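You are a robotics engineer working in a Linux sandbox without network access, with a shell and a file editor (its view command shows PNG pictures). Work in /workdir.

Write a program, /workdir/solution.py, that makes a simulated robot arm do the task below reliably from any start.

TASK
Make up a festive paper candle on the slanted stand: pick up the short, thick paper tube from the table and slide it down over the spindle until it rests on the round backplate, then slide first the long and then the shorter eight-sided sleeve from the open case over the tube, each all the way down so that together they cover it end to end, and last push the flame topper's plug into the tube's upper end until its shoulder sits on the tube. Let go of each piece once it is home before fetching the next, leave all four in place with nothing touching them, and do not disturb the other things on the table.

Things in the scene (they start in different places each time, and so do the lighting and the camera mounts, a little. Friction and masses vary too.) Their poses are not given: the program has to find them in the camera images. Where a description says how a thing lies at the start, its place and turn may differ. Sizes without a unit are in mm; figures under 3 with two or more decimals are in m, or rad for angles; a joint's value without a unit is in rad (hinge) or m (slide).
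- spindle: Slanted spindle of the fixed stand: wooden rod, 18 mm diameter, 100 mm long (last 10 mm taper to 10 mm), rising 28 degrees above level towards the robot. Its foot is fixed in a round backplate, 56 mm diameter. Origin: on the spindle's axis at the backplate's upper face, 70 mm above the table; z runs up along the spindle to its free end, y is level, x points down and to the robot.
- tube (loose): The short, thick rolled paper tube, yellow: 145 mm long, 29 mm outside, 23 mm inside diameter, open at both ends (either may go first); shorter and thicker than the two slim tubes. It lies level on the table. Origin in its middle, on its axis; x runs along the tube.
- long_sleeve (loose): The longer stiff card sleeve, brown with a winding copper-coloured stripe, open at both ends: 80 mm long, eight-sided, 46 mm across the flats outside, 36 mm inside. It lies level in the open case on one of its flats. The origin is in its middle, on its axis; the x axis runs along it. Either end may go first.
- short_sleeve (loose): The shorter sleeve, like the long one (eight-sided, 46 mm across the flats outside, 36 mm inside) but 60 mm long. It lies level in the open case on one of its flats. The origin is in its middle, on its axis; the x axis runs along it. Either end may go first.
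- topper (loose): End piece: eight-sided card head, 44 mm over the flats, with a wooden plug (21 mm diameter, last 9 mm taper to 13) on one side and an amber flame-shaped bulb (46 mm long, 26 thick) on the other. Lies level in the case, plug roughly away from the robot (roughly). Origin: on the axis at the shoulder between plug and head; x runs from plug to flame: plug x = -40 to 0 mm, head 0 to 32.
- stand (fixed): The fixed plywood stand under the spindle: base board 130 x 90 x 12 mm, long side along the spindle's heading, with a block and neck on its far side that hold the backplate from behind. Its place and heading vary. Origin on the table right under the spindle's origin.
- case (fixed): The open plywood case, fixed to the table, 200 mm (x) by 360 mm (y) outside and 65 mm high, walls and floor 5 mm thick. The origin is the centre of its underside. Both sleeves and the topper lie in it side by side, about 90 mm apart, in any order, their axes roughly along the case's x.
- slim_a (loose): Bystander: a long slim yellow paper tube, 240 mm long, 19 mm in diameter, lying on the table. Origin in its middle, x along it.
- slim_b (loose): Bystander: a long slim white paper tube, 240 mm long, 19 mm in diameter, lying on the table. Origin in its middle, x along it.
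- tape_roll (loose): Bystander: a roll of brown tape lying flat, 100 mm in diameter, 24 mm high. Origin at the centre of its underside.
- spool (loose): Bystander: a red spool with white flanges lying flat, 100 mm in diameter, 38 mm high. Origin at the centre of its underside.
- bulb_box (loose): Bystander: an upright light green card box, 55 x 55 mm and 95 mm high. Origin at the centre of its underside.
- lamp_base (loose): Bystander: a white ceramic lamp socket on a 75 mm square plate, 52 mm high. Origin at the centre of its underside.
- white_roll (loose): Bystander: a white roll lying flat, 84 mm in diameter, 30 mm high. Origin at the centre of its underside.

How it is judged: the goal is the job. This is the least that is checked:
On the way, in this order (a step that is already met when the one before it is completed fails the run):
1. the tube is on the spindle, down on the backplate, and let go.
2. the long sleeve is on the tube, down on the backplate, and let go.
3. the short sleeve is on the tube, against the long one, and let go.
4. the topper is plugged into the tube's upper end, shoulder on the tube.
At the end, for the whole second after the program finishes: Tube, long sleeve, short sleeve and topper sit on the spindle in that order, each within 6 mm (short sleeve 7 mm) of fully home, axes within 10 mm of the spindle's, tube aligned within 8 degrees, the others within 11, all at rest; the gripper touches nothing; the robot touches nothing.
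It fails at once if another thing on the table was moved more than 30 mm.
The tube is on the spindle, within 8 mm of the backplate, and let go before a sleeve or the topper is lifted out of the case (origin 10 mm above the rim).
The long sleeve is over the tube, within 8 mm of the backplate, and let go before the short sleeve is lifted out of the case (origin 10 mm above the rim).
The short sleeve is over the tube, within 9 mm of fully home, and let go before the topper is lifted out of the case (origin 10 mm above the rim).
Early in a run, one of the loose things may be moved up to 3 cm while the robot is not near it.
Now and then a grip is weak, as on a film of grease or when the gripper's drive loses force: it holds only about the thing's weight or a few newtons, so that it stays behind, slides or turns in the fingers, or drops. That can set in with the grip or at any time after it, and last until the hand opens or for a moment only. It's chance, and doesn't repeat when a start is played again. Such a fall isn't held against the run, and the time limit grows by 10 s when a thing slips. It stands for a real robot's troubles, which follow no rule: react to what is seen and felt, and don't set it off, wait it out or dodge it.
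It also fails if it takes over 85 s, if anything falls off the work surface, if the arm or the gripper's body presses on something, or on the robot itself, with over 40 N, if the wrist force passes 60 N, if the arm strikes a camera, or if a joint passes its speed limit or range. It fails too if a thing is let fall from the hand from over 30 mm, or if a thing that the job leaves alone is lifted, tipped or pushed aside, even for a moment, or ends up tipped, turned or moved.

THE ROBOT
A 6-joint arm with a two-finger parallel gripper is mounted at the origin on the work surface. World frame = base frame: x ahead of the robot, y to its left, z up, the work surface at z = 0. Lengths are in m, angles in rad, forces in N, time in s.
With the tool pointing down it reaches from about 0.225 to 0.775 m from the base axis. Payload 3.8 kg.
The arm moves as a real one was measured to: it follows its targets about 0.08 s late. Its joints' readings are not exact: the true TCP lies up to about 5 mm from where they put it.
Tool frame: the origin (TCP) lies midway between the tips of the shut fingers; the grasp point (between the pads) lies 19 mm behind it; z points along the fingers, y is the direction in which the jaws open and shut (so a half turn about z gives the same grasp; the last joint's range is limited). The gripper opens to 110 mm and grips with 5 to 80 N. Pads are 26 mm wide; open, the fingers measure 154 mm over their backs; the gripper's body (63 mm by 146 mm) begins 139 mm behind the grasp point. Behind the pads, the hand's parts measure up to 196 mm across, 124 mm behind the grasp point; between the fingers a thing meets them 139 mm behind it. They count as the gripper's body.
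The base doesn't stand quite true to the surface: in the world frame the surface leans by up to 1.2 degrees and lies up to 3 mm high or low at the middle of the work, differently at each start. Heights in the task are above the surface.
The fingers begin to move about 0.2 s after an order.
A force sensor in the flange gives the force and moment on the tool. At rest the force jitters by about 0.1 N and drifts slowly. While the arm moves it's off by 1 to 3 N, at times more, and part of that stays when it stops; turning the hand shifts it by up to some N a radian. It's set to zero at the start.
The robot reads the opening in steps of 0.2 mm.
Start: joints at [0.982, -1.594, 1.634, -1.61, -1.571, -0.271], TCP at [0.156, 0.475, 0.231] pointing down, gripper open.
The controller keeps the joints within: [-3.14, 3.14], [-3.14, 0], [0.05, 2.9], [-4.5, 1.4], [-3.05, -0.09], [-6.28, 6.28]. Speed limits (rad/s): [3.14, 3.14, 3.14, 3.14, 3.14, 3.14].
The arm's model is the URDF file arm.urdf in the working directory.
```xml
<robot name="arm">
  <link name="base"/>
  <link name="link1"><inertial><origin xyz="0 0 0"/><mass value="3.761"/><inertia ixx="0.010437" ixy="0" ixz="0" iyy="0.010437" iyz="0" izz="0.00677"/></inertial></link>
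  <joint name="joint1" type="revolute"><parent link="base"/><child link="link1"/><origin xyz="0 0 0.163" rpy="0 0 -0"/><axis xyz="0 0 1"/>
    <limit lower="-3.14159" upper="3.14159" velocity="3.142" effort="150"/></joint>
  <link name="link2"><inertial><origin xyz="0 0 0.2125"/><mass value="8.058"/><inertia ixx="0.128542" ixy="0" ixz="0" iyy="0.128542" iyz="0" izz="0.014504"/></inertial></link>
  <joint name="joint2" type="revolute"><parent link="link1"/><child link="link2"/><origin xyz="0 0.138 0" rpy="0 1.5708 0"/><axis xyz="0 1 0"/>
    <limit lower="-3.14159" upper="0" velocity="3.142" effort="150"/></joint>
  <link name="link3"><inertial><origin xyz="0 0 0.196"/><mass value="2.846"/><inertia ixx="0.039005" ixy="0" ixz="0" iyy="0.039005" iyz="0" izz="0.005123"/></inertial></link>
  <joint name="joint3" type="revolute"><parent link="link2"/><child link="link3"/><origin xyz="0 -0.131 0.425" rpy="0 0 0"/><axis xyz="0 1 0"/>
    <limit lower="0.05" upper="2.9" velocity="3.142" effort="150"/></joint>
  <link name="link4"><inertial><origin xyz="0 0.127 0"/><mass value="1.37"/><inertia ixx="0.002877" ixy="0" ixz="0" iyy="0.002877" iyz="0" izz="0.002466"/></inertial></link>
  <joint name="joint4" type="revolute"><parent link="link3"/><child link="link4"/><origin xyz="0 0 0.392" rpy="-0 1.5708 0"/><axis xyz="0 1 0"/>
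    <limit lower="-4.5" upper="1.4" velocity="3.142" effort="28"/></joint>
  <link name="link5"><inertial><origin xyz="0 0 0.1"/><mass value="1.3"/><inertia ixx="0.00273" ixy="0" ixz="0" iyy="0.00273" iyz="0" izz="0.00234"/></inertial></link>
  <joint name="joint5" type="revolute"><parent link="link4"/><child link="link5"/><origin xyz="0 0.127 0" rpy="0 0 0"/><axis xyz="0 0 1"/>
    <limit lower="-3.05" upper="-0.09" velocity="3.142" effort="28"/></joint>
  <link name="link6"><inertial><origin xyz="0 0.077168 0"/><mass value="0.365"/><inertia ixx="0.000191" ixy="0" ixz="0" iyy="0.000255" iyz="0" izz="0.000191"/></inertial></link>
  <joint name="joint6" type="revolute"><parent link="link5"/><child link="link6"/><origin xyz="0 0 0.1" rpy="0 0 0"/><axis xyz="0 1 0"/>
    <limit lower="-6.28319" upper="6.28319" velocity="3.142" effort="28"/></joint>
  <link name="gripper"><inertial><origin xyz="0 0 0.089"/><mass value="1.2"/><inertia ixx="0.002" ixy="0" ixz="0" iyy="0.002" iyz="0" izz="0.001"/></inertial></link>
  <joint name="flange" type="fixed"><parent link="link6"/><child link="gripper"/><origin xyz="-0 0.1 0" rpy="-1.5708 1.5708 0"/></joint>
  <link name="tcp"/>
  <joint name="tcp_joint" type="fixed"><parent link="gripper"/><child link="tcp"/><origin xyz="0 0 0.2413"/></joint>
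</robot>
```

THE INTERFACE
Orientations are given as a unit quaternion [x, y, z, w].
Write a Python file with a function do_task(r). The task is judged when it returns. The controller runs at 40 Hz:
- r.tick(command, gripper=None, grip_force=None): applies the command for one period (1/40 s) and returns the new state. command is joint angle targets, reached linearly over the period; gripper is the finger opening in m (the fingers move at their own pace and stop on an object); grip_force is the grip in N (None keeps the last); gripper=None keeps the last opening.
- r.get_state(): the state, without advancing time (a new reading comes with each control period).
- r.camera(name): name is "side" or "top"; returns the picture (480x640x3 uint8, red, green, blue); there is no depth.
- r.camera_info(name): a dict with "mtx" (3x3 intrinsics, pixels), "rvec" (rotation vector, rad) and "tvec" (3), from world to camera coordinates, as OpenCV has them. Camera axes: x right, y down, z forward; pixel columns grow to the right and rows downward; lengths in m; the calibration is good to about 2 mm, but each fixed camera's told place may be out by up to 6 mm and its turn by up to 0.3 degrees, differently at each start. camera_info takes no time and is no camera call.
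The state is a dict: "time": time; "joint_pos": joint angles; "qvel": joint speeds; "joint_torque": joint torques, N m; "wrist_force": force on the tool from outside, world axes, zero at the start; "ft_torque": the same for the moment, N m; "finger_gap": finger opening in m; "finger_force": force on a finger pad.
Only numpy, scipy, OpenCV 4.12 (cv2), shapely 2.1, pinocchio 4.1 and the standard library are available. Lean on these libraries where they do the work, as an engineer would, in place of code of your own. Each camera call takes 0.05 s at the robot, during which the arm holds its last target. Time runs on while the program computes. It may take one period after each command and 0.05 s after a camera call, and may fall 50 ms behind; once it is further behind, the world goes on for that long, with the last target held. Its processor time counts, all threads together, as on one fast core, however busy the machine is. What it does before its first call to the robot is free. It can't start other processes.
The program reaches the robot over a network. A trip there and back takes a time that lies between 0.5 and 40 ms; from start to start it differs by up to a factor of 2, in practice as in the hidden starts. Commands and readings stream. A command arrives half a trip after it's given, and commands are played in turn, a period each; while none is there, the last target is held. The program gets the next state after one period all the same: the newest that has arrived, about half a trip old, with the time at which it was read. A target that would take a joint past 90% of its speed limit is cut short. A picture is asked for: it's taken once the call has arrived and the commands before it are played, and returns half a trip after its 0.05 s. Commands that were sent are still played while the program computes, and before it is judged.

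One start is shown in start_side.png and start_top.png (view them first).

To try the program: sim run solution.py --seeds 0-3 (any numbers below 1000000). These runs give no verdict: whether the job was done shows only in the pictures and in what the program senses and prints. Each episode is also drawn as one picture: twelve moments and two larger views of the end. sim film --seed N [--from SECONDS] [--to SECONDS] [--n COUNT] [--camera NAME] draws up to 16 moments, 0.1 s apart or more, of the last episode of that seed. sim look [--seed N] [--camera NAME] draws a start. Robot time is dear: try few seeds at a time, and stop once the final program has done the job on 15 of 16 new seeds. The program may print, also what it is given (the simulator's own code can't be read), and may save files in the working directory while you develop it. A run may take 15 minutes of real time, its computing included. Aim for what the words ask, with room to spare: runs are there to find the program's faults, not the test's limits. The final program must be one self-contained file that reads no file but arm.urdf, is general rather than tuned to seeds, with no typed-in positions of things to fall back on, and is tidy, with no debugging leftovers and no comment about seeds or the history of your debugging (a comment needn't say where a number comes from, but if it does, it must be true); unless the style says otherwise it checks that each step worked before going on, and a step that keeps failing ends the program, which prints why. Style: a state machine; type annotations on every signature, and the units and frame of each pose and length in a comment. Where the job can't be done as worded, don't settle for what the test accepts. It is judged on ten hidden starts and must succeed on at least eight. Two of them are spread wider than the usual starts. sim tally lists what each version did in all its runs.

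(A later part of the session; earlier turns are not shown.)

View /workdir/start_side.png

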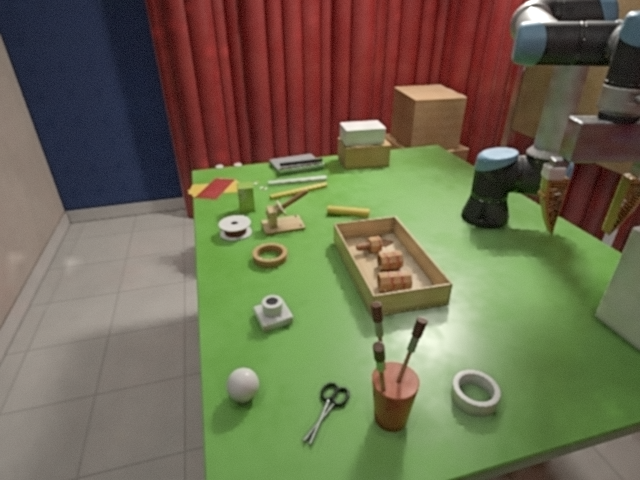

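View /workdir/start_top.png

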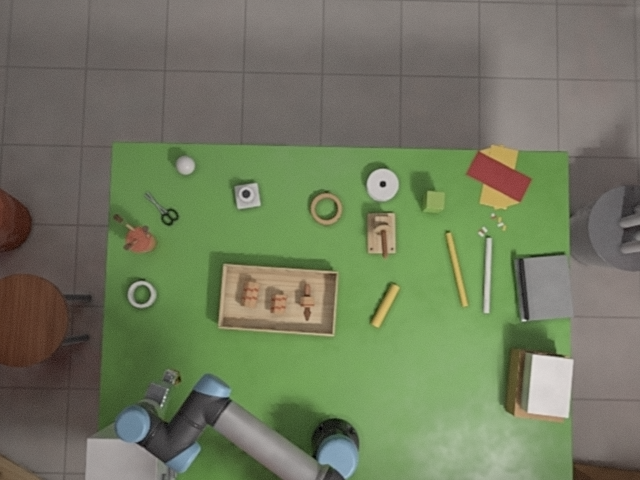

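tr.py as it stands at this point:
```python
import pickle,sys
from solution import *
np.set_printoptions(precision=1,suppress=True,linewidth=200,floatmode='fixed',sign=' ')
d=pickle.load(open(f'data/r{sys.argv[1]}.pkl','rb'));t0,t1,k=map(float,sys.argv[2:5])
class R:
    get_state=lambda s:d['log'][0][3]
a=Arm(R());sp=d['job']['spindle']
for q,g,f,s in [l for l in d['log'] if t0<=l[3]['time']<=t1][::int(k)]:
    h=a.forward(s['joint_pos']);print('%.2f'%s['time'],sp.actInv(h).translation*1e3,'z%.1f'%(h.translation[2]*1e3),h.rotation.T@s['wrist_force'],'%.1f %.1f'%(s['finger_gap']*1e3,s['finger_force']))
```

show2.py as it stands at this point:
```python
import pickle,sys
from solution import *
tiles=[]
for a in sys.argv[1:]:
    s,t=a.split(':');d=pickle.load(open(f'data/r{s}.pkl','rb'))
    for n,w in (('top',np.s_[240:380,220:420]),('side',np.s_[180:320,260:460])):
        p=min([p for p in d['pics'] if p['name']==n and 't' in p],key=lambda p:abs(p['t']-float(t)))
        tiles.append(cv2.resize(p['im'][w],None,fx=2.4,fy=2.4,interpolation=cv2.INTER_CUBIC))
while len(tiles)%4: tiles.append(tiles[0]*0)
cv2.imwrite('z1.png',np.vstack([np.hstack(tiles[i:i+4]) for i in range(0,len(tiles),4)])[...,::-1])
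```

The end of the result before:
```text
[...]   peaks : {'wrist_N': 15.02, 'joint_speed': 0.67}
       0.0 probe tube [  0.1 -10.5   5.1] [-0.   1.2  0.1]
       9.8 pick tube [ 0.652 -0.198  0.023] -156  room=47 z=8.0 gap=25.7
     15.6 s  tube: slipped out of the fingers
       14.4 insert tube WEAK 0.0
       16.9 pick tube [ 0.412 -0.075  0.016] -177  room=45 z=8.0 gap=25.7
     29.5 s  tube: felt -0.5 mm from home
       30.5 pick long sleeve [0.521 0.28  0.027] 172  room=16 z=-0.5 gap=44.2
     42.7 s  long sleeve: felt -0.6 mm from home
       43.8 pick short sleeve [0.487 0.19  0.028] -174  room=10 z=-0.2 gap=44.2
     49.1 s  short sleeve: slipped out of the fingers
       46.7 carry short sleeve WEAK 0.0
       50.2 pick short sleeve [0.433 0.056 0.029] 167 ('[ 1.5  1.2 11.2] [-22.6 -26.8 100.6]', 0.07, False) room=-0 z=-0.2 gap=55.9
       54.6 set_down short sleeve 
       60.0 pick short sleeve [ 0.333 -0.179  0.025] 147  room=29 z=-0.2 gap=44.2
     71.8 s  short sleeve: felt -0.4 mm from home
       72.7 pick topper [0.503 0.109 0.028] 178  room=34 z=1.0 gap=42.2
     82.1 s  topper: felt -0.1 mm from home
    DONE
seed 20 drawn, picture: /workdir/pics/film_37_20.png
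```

```bash
cd /workdir; sed -i 's/240:380,220:420/220:360,200:400/' show2.py; python3 show2.py 17:29.3 17:35.6 17:41.4 20:50 9:61 9:68; python3 tr.py 9 57.7 60 6; python3 tr.py 9 65.8 68.2 5; wc -l solution.py
```

View /workdir/z1.png

View /workdir/pics/part_1_14.png

```text
57.72 [  43.5 -234.5  -92.4] z11.5 [ 3.3  1.9 -0.4] 42.2 22.0
57.87 [  45.3 -234.5  -90.8] z13.8 [ 1.5  0.9 -2.2] 43.7 3.7
58.02 [  58.8 -234.5  -76.2] z33.1 [ 2.4  1.9 -2.1] 43.2 3.5
58.17 [  86.9 -234.4  -44.3] z74.5 [ 2.1  1.5 -1.1] 3.8 0.0
58.32 [ 121.9 -234.4   -4.7] z126.0 [ 2.4  1.5 -0.4] 0.5 0.0
58.47 [ 152.5 -230.8   28.2] z169.5 [ 2.4  0.2  0.9] 0.5 0.0
58.62 [ 172.7 -209.1   42.6] z191.7 [ 3.5 -0.9  0.3] 0.5 0.0
58.77 [ 185.1 -165.0   39.7] z195.2 [ 2.2  0.6 -0.1] 0.5 0.0
58.92 [ 197.8 -107.8   32.7] z195.1 [ 2.2  1.3 -0.6] 0.5 0.0
59.07 [210.1 -53.3  26.0] z195.0 [ 2.0  2.7  1.0] 17.4 0.0
59.22 [218.5 -15.8  21.1] z194.7 [ 1.0  3.4 -0.8] 45.5 0.0
59.37 [219.2  -1.0   9.4] z184.7 [ 1.9  2.2  0.1] 47.0 0.0
59.52 [214.6   0.0 -12.3] z163.5 [ 1.8  1.9 -2.9] 12.6 0.0
59.67 [212.9  -0.1 -19.4] z156.4 [ 1.8  1.3 -1.8] 0.5 0.0
59.82 [212.8   0.0 -19.4] z156.4 [ 1.9  1.6 -1.6] 0.5 0.0
59.97 [212.8  -0.0 -19.4] z156.4 [ 2.1  1.7 -1.7] 0.5 0.0
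65.82 [  43.9 -233.6  -92.7] z11.5 [ 2.9  1.8 -1.4] 58.9 0.0
65.94 [  43.9 -233.6  -92.8] z11.4 [ 3.2  1.9 -1.1] 42.2 22.0
66.07 [  44.1 -233.6  -92.7] z11.6 [ 3.0  1.5 -2.3] 42.2 22.0
66.19 [  48.6 -233.6  -88.4] z17.5 [ 2.7  1.2 -2.6] 42.2 22.0
66.32 [  62.2 -233.4  -70.6] z39.6 [-19.2   3.8  -7.3] 42.0 22.0
66.44 [  86.8 -233.4  -43.3] z75.3 [-6.8  2.5 -5.6] 42.0 22.0
66.57 [ 116.7 -233.8  -11.8] z117.3 [ 3.4  1.9 -1.5] 42.0 22.0
66.69 [ 144.0 -232.8   18.3] z156.8 [ 2.7  0.1 -0.5] 42.0 22.0
66.82 [ 164.7 -222.5   37.5] z183.5 [ 3.1 -0.3 -0.5] 42.0 22.0
66.94 [ 177.9 -196.4   42.4] z194.1 [ 3.8  0.3 -0.9] 42.0 22.0
67.07 [ 187.7 -155.7   38.2] z195.1 [ 3.0  0.6 -2.3] 42.0 22.0
67.19 [ 198.3 -107.6   32.4] z195.0 [ 1.8  1.7 -2.3] 42.0 22.0
67.32 [208.5 -61.3  26.8] z195.0 [ 0.2  1.5 -2.4] 42.0 22.0
67.44 [216.4 -25.6  22.4] z194.8 [ 0.8  2.4 -1.9] 42.0 22.0
67.57 [220.0  -5.6  17.3] z192.1 [ 2.3  2.8 -0.1] 42.0 22.0
67.69 [217.7  -0.0   1.8] z177.4 [ 2.1  1.2 -1.2] 42.0 22.0
67.82 [214.0  -0.1 -15.0] z160.8 [ 1.7  1.4 -3.3] 42.0 22.0
67.94 [212.9  -0.1 -19.5] z156.4 [ 1.2  1.7 -2.3] 42.0 22.0
1115 solution.py
Traceback (most recent call last):
  File "/workdir/show2.py", line 5, in <module>
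    s,t=a.split(':');d=pickle.load(open(f'data/r{s}.pkl','rb'))
                                   ~~~~^^^^^^^^^^^^^^^^^^^^^^^
FileNotFoundError: [Errno 2] No such file or directory: 'data/r17.pkl'
```

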